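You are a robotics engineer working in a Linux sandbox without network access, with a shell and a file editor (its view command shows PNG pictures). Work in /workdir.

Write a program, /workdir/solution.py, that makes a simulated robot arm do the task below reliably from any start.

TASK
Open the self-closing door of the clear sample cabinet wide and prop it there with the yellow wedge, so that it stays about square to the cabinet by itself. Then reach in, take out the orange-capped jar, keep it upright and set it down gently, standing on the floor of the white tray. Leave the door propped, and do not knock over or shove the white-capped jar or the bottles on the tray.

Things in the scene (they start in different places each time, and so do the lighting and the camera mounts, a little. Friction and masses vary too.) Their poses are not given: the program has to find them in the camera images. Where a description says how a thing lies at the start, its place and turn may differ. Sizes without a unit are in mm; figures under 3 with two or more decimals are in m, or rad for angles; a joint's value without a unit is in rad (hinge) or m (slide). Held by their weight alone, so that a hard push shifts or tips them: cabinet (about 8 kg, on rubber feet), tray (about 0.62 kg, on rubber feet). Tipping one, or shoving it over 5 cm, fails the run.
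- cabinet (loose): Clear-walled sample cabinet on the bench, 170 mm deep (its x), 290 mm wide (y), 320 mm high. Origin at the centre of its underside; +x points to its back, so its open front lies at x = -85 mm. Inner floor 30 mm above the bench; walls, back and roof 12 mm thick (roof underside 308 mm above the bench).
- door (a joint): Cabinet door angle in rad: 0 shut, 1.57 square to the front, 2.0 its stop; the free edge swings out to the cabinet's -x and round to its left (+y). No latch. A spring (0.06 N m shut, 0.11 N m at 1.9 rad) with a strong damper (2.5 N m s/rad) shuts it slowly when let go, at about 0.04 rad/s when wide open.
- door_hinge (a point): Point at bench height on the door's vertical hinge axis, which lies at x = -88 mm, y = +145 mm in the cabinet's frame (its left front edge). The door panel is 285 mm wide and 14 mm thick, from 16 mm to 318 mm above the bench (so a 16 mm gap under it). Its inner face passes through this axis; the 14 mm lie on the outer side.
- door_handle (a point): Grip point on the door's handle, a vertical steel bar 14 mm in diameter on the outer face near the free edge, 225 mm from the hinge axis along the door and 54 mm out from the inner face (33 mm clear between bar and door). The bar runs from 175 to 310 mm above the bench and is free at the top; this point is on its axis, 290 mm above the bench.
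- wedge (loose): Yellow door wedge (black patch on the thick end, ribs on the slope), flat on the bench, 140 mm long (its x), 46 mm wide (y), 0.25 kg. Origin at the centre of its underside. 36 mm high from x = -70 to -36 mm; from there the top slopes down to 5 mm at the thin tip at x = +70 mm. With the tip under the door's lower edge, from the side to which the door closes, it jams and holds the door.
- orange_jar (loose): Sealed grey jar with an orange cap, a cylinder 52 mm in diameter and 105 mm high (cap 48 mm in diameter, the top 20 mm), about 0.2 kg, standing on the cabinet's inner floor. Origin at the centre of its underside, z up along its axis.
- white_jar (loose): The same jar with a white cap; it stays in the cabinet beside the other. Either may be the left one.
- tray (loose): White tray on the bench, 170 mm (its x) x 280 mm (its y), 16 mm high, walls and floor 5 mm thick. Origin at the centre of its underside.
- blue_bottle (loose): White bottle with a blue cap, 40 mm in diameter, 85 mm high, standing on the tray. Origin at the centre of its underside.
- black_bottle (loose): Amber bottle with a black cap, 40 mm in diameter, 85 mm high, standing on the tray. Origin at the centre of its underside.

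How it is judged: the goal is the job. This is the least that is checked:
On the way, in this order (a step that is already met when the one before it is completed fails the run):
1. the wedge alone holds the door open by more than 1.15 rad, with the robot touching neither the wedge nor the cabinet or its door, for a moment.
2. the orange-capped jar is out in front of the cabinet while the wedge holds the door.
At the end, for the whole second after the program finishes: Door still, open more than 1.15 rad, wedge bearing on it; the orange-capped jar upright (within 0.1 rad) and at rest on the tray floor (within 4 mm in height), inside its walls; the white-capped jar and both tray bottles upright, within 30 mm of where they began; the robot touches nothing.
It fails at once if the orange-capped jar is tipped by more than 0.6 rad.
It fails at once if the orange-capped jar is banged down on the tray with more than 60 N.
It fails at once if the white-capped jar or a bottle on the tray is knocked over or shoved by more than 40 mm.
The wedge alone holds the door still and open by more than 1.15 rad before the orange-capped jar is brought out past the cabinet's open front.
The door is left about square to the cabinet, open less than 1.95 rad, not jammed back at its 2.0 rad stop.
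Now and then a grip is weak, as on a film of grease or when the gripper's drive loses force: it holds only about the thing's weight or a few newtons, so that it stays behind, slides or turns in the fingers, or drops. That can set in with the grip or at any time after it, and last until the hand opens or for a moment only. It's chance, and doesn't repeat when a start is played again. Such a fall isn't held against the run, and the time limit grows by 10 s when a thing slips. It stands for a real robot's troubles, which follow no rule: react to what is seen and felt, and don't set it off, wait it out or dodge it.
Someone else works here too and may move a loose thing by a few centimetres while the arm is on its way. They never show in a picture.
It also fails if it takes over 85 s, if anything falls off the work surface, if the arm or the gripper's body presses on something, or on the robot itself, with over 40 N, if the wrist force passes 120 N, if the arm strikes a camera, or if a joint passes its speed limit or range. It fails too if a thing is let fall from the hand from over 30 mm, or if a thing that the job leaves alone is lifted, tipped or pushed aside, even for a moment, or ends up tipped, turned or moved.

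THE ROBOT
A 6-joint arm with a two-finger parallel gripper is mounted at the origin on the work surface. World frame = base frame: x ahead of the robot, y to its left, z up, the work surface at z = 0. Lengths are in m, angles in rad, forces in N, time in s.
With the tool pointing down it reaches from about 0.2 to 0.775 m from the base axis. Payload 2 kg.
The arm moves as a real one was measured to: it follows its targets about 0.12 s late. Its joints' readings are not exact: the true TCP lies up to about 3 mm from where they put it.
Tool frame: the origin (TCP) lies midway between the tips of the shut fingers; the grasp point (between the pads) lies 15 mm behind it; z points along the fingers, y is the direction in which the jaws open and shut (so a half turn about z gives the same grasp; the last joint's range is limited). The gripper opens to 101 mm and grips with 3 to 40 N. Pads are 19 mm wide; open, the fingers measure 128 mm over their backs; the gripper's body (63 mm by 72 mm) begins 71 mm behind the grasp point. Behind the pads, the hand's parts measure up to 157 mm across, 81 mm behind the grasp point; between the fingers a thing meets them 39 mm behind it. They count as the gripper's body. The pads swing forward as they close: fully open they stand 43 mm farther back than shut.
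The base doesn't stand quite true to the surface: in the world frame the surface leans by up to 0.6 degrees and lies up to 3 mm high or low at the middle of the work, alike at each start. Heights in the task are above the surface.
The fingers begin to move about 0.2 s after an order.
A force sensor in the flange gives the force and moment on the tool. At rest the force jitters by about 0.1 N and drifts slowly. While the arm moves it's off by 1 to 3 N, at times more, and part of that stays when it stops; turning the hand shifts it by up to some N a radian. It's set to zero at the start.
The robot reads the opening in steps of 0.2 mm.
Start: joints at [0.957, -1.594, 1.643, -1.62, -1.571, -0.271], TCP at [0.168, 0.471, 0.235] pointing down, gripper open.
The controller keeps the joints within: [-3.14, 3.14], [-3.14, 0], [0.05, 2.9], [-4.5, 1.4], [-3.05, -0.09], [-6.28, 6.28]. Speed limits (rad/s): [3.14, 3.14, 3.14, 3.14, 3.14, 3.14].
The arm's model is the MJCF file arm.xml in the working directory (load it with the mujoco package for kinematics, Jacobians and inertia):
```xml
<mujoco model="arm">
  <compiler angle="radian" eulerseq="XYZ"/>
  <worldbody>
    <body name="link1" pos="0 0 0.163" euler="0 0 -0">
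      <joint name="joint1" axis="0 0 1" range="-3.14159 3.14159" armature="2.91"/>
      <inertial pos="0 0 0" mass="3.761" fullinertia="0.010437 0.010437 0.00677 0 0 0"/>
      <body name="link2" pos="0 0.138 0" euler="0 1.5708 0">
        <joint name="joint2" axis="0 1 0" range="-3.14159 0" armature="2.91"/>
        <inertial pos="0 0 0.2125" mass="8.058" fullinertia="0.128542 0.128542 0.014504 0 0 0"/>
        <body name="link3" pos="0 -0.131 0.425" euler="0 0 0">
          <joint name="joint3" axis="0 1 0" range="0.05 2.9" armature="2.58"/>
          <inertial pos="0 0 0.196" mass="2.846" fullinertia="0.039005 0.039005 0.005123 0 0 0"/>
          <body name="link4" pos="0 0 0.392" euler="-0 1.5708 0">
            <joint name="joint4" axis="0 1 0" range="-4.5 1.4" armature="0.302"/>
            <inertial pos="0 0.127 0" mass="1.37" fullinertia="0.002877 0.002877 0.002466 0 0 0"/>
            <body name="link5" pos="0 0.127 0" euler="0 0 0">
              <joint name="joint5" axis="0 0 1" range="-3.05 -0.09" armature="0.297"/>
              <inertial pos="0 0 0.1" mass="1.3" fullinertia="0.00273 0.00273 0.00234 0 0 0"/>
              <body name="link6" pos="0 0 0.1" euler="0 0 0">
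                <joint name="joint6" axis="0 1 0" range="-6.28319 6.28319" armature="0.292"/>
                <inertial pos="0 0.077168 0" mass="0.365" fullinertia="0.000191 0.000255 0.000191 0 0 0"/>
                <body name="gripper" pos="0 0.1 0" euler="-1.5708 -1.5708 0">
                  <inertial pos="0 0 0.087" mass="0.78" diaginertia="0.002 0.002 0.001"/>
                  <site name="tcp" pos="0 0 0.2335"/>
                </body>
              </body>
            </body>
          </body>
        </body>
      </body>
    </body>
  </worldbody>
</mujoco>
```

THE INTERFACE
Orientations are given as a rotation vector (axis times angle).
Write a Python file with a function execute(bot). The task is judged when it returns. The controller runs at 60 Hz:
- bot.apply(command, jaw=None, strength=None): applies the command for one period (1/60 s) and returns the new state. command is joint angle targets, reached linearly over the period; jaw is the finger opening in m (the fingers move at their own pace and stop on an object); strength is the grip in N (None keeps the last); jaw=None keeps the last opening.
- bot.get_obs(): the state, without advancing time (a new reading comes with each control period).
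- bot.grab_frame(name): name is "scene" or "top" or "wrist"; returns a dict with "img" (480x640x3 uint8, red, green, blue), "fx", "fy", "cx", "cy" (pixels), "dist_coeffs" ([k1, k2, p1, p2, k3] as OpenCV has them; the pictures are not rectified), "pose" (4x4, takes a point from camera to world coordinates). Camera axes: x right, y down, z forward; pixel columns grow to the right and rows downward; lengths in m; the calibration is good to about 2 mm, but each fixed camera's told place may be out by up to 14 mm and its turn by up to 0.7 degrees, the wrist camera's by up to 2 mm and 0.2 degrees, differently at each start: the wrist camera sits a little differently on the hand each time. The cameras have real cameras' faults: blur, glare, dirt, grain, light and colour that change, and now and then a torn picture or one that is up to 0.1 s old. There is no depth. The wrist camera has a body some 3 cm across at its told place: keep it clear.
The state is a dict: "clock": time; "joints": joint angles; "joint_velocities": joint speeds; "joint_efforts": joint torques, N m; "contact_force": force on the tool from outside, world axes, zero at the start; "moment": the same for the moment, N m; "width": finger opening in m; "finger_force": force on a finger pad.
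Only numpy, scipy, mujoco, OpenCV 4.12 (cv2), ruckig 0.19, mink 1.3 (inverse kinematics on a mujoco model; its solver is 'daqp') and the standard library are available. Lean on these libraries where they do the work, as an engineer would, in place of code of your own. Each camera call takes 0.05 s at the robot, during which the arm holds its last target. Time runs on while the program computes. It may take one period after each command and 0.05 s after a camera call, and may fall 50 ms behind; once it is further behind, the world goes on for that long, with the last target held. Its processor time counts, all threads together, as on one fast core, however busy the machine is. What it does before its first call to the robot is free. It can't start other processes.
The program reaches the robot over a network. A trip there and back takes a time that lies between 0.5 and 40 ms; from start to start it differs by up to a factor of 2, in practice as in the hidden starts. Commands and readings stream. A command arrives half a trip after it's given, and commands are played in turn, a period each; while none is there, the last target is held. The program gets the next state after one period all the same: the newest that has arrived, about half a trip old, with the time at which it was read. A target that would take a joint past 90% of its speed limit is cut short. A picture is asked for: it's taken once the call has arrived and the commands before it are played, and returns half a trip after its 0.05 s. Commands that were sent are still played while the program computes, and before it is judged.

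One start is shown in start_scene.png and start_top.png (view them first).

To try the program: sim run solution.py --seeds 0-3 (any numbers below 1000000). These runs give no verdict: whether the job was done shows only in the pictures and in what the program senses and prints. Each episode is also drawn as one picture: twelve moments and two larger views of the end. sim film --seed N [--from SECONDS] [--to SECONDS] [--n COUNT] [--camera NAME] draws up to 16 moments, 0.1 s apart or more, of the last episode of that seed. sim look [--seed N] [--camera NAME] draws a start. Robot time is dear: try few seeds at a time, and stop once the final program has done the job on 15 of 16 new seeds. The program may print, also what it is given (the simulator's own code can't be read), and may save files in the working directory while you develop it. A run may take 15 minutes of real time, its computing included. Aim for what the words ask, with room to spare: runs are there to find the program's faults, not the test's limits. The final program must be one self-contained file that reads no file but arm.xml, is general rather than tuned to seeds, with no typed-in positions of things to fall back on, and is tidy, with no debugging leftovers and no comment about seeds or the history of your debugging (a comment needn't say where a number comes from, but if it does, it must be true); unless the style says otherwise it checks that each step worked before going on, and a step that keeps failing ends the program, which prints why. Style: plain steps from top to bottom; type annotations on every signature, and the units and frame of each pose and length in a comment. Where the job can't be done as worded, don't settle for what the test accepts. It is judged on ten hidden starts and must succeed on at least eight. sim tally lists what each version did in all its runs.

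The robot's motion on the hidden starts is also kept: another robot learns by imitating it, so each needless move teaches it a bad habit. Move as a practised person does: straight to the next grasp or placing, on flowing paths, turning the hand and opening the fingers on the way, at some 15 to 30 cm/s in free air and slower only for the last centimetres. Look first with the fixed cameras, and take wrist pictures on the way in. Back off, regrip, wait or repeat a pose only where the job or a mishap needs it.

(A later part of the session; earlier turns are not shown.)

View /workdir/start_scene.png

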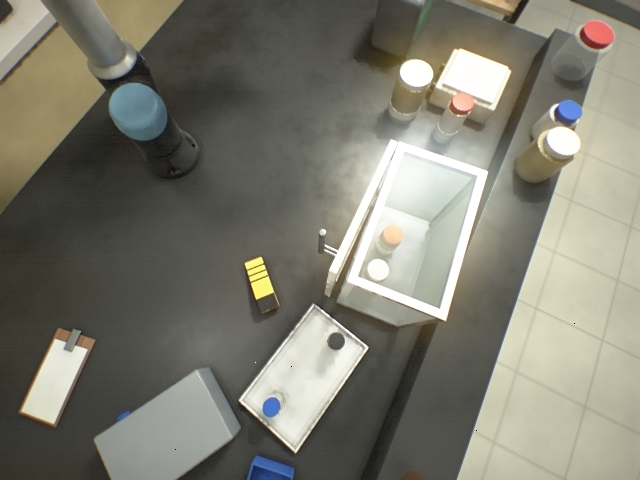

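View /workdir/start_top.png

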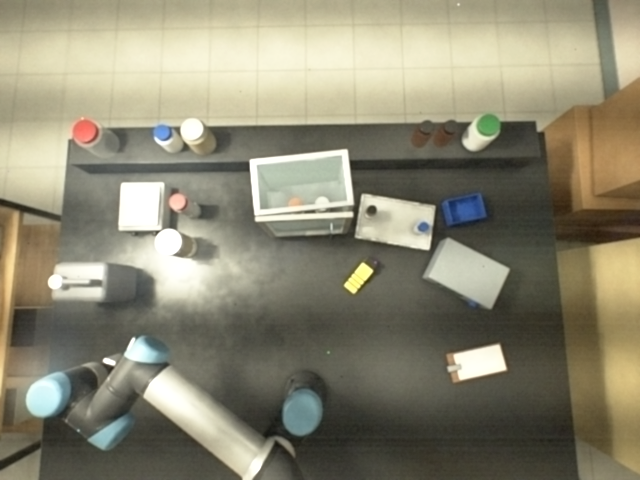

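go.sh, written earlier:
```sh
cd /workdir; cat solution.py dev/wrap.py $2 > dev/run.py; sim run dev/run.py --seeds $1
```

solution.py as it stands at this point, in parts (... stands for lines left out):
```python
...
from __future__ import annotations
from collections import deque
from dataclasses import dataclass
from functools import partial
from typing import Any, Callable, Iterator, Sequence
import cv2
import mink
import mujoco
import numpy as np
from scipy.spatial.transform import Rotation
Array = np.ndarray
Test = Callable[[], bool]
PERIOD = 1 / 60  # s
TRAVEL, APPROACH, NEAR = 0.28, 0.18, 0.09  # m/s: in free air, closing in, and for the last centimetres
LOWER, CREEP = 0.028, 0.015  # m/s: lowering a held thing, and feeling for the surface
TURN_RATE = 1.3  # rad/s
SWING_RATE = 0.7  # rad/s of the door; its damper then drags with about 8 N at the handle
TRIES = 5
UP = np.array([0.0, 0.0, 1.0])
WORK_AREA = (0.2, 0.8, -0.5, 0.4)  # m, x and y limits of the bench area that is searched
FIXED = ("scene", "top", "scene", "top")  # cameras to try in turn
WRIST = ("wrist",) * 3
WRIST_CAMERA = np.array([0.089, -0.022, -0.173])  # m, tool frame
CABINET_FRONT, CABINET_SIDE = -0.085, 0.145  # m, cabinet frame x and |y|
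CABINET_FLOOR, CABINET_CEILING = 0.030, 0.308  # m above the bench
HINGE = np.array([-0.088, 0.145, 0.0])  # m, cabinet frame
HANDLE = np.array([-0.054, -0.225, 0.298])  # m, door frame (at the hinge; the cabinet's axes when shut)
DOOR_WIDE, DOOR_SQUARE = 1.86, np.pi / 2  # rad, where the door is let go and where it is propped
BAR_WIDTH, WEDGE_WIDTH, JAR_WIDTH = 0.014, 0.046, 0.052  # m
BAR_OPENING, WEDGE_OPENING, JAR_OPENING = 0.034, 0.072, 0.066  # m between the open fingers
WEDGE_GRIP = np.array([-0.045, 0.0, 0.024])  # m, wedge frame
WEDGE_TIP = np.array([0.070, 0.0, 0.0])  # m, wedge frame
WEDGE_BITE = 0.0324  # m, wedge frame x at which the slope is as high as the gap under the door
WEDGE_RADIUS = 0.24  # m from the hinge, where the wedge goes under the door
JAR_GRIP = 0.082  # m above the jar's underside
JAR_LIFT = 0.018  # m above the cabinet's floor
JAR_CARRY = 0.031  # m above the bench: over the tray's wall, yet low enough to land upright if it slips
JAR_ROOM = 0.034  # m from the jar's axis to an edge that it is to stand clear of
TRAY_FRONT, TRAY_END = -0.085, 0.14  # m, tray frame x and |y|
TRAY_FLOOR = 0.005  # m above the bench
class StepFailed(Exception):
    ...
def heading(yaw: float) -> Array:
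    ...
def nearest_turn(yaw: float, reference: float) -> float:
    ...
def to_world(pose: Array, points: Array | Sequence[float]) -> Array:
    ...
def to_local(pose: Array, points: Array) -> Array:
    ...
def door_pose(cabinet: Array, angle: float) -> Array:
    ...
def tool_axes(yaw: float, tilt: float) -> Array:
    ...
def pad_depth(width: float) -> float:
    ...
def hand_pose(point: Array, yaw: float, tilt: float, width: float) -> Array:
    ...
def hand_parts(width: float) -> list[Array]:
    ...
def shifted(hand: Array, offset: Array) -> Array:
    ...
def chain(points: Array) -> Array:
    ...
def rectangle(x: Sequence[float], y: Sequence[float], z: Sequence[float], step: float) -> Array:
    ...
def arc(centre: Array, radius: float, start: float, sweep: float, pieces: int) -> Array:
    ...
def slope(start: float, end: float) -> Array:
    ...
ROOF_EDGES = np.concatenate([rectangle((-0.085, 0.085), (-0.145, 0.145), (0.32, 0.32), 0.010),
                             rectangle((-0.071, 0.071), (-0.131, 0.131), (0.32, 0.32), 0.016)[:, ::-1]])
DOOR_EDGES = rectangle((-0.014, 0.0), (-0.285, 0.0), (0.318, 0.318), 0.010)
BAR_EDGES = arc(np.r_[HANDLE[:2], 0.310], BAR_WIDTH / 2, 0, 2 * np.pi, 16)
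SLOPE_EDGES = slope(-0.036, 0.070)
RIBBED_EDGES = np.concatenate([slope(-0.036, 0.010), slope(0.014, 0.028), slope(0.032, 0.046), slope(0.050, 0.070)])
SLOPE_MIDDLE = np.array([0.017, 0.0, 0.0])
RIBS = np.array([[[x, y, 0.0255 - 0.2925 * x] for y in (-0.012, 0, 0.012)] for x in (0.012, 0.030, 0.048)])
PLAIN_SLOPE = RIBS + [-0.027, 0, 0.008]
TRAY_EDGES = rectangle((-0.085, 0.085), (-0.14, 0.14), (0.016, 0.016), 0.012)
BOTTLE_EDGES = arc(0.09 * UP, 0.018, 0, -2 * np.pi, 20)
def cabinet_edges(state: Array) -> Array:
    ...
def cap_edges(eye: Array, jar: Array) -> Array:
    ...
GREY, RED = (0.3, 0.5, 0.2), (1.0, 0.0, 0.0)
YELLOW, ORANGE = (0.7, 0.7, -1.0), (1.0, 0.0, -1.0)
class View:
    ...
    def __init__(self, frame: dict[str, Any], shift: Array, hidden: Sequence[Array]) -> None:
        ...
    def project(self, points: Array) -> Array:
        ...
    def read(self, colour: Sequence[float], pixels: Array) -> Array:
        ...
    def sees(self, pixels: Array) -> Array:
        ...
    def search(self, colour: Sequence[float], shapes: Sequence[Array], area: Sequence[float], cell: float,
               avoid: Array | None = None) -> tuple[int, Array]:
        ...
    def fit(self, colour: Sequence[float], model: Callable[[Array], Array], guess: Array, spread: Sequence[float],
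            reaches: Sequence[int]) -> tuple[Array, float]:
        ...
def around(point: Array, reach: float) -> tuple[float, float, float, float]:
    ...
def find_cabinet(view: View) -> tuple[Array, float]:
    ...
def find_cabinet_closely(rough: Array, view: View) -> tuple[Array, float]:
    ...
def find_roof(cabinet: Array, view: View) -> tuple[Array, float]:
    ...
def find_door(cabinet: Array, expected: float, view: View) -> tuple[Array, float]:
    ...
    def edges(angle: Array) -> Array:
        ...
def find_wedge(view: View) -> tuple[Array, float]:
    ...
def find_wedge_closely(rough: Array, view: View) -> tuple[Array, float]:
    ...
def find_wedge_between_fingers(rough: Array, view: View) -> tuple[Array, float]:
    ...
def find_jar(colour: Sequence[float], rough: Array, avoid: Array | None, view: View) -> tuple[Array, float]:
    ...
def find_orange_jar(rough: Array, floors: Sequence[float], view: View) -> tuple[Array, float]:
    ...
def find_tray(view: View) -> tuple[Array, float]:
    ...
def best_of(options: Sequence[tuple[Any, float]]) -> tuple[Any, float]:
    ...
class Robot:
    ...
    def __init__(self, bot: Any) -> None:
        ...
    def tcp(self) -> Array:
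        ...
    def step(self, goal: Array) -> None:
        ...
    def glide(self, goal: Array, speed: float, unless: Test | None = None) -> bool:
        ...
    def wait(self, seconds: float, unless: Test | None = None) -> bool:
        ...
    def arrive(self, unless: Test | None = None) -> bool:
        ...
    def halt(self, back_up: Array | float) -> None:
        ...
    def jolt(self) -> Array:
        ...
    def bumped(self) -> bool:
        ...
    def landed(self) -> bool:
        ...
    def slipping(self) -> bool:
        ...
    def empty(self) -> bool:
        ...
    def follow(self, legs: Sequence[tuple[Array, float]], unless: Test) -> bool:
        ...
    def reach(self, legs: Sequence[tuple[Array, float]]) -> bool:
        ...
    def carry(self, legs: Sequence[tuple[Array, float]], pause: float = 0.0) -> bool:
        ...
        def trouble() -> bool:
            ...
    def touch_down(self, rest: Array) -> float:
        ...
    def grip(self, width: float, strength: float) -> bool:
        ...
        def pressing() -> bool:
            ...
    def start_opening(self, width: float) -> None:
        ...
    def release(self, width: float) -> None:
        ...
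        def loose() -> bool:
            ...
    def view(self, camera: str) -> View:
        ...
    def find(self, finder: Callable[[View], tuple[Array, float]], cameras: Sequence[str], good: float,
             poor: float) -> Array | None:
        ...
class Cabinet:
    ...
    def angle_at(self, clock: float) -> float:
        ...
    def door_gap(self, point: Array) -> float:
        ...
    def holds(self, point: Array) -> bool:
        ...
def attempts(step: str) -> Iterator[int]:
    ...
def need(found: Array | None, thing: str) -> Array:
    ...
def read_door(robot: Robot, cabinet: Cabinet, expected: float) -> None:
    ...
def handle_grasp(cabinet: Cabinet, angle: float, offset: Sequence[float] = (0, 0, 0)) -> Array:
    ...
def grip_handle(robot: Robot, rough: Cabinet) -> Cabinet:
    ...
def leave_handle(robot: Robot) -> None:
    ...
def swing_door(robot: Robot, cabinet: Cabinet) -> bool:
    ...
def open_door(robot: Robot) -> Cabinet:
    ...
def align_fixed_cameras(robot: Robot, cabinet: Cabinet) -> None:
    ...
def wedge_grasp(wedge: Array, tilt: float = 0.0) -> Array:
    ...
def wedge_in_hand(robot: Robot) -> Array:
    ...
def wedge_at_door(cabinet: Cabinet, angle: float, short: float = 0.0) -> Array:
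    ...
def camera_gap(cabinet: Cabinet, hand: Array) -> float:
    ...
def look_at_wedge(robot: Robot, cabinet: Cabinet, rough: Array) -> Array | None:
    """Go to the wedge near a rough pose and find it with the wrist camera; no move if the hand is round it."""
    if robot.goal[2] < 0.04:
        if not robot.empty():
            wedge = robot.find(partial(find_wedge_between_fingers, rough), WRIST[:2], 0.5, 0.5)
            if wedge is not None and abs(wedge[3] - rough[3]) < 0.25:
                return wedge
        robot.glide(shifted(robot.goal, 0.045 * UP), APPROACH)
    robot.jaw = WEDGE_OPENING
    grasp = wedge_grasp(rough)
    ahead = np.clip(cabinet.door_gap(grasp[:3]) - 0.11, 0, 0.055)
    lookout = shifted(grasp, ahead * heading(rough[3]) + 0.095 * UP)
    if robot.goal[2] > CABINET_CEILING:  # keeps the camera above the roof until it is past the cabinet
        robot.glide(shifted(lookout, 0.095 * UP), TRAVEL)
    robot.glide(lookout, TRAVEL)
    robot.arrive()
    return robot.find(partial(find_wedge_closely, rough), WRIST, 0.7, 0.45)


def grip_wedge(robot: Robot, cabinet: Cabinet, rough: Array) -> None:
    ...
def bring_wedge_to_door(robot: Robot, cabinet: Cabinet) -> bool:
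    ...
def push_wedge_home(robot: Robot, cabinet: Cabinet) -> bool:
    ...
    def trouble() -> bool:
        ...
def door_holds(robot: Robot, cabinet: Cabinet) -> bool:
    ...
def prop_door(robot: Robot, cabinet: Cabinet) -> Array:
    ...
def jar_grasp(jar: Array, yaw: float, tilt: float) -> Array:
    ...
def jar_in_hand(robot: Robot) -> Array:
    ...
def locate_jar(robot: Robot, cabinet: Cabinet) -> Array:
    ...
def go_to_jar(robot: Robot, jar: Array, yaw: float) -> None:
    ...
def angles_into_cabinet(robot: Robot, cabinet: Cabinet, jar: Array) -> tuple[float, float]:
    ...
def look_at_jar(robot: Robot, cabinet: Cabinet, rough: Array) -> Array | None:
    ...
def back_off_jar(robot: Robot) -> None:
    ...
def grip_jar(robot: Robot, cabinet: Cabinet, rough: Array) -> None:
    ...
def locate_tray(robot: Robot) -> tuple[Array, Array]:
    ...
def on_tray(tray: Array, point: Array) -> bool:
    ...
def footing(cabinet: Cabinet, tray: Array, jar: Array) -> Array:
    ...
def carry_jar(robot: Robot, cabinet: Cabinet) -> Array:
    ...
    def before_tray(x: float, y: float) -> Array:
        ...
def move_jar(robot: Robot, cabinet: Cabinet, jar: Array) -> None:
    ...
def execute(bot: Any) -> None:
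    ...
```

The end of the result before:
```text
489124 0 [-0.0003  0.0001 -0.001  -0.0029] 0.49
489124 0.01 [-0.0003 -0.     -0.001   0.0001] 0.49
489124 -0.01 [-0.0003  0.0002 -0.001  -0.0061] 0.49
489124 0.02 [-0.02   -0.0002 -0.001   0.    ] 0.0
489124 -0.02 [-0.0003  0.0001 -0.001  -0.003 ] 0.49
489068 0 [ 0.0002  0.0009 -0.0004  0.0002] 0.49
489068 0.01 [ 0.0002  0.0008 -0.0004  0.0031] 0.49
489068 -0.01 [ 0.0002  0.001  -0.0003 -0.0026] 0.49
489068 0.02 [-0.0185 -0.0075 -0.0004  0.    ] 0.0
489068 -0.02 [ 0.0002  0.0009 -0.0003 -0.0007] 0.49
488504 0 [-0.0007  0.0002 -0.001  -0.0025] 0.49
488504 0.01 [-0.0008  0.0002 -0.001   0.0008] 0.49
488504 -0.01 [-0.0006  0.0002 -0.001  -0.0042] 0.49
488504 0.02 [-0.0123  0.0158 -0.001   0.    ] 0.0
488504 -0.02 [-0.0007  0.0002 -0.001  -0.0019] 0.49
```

```bash
cd /workdir; sed -i 's/WRIST\[:2\], 0.5, 0.5)/WRIST[:2], 0.3, 0.3)/' solution.py; sh dev/go.sh 0,4,5,6 || sh dev/go.sh 4-7
```

```text
seed 0: ran (34.56 s, 0.13 s of it while the program computed)
  peaks (forces smoothed over 0.04 s; joint_speed as a share of its limit): {'wrist_N': 16.35, 'joint_speed': 0.5}
  printed:
      0.0 find_cabinet scene [ 0.686  0.048  0.005 -0.131  0.014] 1.00 139ms
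      3.0 find_cabinet_closely wrist [ 0.688  0.053 -0.001 -0.127 -0.004] 0.74 15ms
      5.0 grip True w=0.0130 ff=18.2 [ 0.537 -0.008  0.281  1.443  0.   ]
      8.2 find_roof scene [ 0.686  0.048  0.006 -0.132] 1.00 3ms
      8.2 find_roof top [ 0.699  0.051  0.002 -0.127] 0.99 5ms
      8.2 find_wedge scene [ 0.487 -0.153  0.     3.464] 1.00 23ms
     11.9 find_wedge_closely wrist [ 0.493 -0.155  0.003  3.448] 1.00 15ms
     14.0 grip True w=0.0453 ff=35.2 [ 0.545 -0.138  0.007  0.307 -0.45 ]
     15.4 find_wedge_between_fingers wrist [ 0.416 -0.178 -0.     3.453] 0.43 3ms
     16.8 grip True w=0.0453 ff=35.0 [ 0.458 -0.164  0.002  0.311  0.   ]
     19.8 touch_down 8.815771091719854e-05 w=0.0453 ff=36.5 [ 0.391  0.069  0.002 -1.476  0.   ]
     21.9 find_door scene [1.597] 0.92 21ms
     21.9 find_jar scene [0.65  0.008 0.029] 0.74 5ms
     24.4 find_door scene [1.59] 0.97 19ms
     24.4 find_orange_jar wrist [0.655 0.004 0.028] 1.00 5ms
     24.4 find_jar wrist [0.664 0.091 0.03 ] 0.81 6ms
     26.5 grip True w=0.0510 ff=25.5 [ 0.669  0.002  0.091 -3.269  0.645]
     26.5 find_tray scene [ 0.595 -0.345  0.001 -0.194  0.548 -0.421  0.    -0.     0.608 -0.242  0.    -0.   ] 1.00 36ms
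     29.4 find_tray scene [ 0.595 -0.345  0.001 -0.192  0.549 -0.421  0.    -0.     0.609 -0.243  0.    -0.   ] 1.00 36ms
     31.7 touch_down 0.0017325088596927551 w=0.0510 ff=25.9 [ 0.591 -0.335  0.069 -3.333  0.645]
     33.0 find_orange_jar wrist [ 0.577 -0.333  0.006] 0.82 7ms
     33.0 find_door scene [1.594] 0.95 21ms
    Done: the jar stands on the tray and the door is propped at 1.59 rad.
    data/log_812737.pkl
seed 4: ran (32.19 s, 0.13 s of it while the program computed)
  peaks (forces smoothed over 0.04 s; joint_speed as a share of its limit): {'wrist_N': 21.16, 'joint_speed': 0.55}
  printed:
      0.0 find_cabinet scene [ 0.674  0.194  0.002 -0.105  0.074] 0.94 143ms
      2.6 find_cabinet_closely wrist [ 0.679  0.196 -0.001 -0.112  0.009] 0.84 23ms
      4.5 grip True w=0.0130 ff=17.9 [0.529 0.132 0.281 1.459 0.   ]
      7.8 find_roof scene [ 0.674  0.196  0.    -0.105] 0.92 5ms
      7.8 find_roof top [ 0.673  0.19  -0.004 -0.115] 0.98 5ms
      7.8 find_wedge scene [ 0.529 -0.1    0.     3.569] 0.93 23ms
     11.8 find_wedge_closely wrist [ 0.533 -0.1   -0.002  3.522] 1.00 14ms
     13.9 grip True w=0.0453 ff=36.6 [ 0.575 -0.083  0.001  0.38   0.   ]
     17.0 touch_down -0.0006256049409017021 w=0.0453 ff=38.1 [ 0.369  0.228  0.001 -1.554  0.   ]
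     18.7 find_door scene [1.586] 0.87 21ms
     18.7 find_jar scene [0.649 0.144 0.029] 0.74 1ms
     21.3 find_door scene [1.595] 0.97 23ms
     21.3 find_orange_jar wrist [0.655 0.139 0.025] 1.00 7ms
     21.3 find_jar wrist [0.551 0.111 0.029] 0.24 5ms
     23.3 grip True w=0.0510 ff=26.5 [ 0.67   0.138  0.089 -3.253  0.685]
     23.3 find_tray scene [ 0.617 -0.3    0.001  0.083  0.614 -0.212  0.    -0.     0.671 -0.38  -0.     0.   ] 1.00 41ms
     26.9 find_tray scene [ 0.618 -0.301  0.001  0.082  0.614 -0.211  0.    -0.     0.672 -0.38   0.    -0.   ] 1.00 34ms
     29.3 touch_down -0.0003183984243395749 w=0.0510 ff=26.8 [ 0.612 -0.298  0.067 -3.059  0.685]
     30.7 find_orange_jar wrist [ 0.6   -0.3    0.002] 0.97 7ms
     30.7 find_door scene [1.587] 0.95 22ms
    Done: the jar stands on the tray and the door is propped at 1.59 rad.
    data/log_809692.pkl
seed 5: ran (31.46 s, 0.19 s of it while the program computed)
  peaks (forces smoothed over 0.04 s; joint_speed as a share of its limit): {'wrist_N': 21.36, 'joint_speed': 0.54}
  printed:
      0.0 find_cabinet scene [ 0.693  0.124 -0.005 -0.049  0.013] 0.96 144ms
      2.8 find_cabinet_closely wrist [ 0.692  0.129 -0.001 -0.06  -0.   ] 0.79 20ms
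      4.8 grip True w=0.0130 ff=18.2 [0.545 0.057 0.281 1.511 0.   ]
      8.0 find_roof scene [ 0.692  0.123 -0.002 -0.05 ] 0.88 4ms
      8.0 find_roof top [ 0.69   0.121 -0.001 -0.061] 0.99 4ms
      8.0 find_wedge scene [ 0.427 -0.126  0.     2.717] 1.00 21ms
     11.7 find_wedge_closely wrist [ 0.428 -0.126 -0.001  2.7  ] 1.00 14ms
     13.8 grip True w=0.0453 ff=35.5 [ 0.469 -0.145  0.001 -0.441  0.   ]
     16.4 touch_down -0.0006206742298466746 w=0.0453 ff=36.6 [ 0.378  0.151  0.    -1.527  0.   ]
     18.1 find_door scene [1.567] 0.69 24ms
     18.1 find_jar scene [0.652 0.165 0.029] 0.88 4ms
     20.6 find_door scene [1.56] 0.60 22ms
     20.6 find_door top [1.587] 0.58 19ms
     20.6 find_door scene [1.562] 0.60 19ms
     20.6 find_door top [1.592] 0.61 22ms
     20.6 find_orange_jar wrist [0.653 0.161 0.024] 1.00 9ms
     20.6 find_jar wrist [0.639 0.08  0.028] 0.74 4ms
     22.8 grip True w=0.0510 ff=27.0 [ 0.667  0.159  0.087 -3.301  0.62 ]
     22.8 find_tray scene [ 0.616 -0.247  0.001  0.029  0.601 -0.326  0.    -0.     0.653 -0.166 -0.     0.   ] 1.00 35ms
     26.0 find_tray scene [ 0.616 -0.247  0.001  0.028  0.601 -0.326  0.    -0.     0.653 -0.166 -0.     0.   ] 1.00 35ms
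     28.5 touch_down -0.001058493012284334 w=0.0510 ff=27.3 [ 0.61  -0.246  0.066 -3.113  0.62 ]
     29.9 find_orange_jar wrist [ 0.597 -0.247  0.001] 1.00 6ms
     29.9 find_door scene [1.575] 0.77 23ms
    Done: the jar stands on the tray and the door is propped at 1.57 rad.
    data/log_808702.pkl
seed 6: ran (30.74 s, 0.18 s of it while the program computed)
  peaks (forces smoothed over 0.04 s; joint_speed as a share of its limit): {'wrist_N': 20.55, 'joint_speed': 0.51}
  printed:
      0.0 find_cabinet scene [0.663 0.021 0.002 0.095 0.055] 1.00 139ms
      3.1 find_cabinet_closely wrist [ 0.659  0.016 -0.002  0.088 -0.   ] 0.80 15ms
      5.1 grip True w=0.0130 ff=18.3 [ 0.525 -0.076  0.28   1.659  0.   ]
      8.3 find_roof scene [0.663 0.022 0.002 0.091] 0.99 6ms
      8.3 find_roof top [0.653 0.014 0.001 0.092] 1.00 4ms
      8.3 find_wedge scene [ 0.357 -0.261  0.     2.332] 1.00 25ms
     11.9 find_wedge_closely wrist [ 0.356 -0.256  0.002  2.335] 1.00 15ms
     14.0 grip True w=0.0453 ff=35.0 [ 0.387 -0.288  0.004 -0.806  0.   ]
     16.3 touch_down 0.002170928601545958 w=0.0453 ff=36.8 [ 0.344 -0.006  0.003 -1.389  0.   ]
     17.9 find_door scene [1.563] 0.94 22ms
     17.9 find_jar scene [0.631 0.046 0.028] 0.97 3ms
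     20.5 find_door scene [1.558] 0.79 21ms
     20.5 find_orange_jar wrist [0.636 0.046 0.025] 1.00 9ms
     20.5 find_jar wrist [ 0.639 -0.038  0.027] 0.93 4ms
     22.5 grip True w=0.0510 ff=25.5 [ 0.651  0.047  0.089 -3.054  0.671]
     22.5 find_tray scene [ 0.599 -0.314  0.001 -0.174  0.586 -0.236  0.    -0.     0.627 -0.399  0.    -0.   ] 1.00 43ms
     25.4 find_tray scene [ 0.599 -0.314  0.001 -0.174  0.586 -0.236  0.    -0.     0.627 -0.399  0.    -0.   ] 1.00 38ms
     27.8 touch_down 0.0002936282204473173 w=0.0510 ff=25.8 [ 0.593 -0.315  0.067 -3.316  0.671]
     29.2 find_orange_jar wrist [ 0.579 -0.313  0.003] 1.00 9ms
     29.2 find_door scene [1.556] 1.00 19ms
    Done: the jar stands on the tray and the door is propped at 1.56 rad.
    data/log_808609.pkl
seed 0 drawn, picture: /workdir/pics/film_28_0.png
seed 4 drawn, picture: /workdir/pics/film_28_4.png
seed 5 drawn, picture: /workdir/pics/film_28_5.png
seed 6 drawn, picture: /workdir/pics/film_28_6.png
4 run
```

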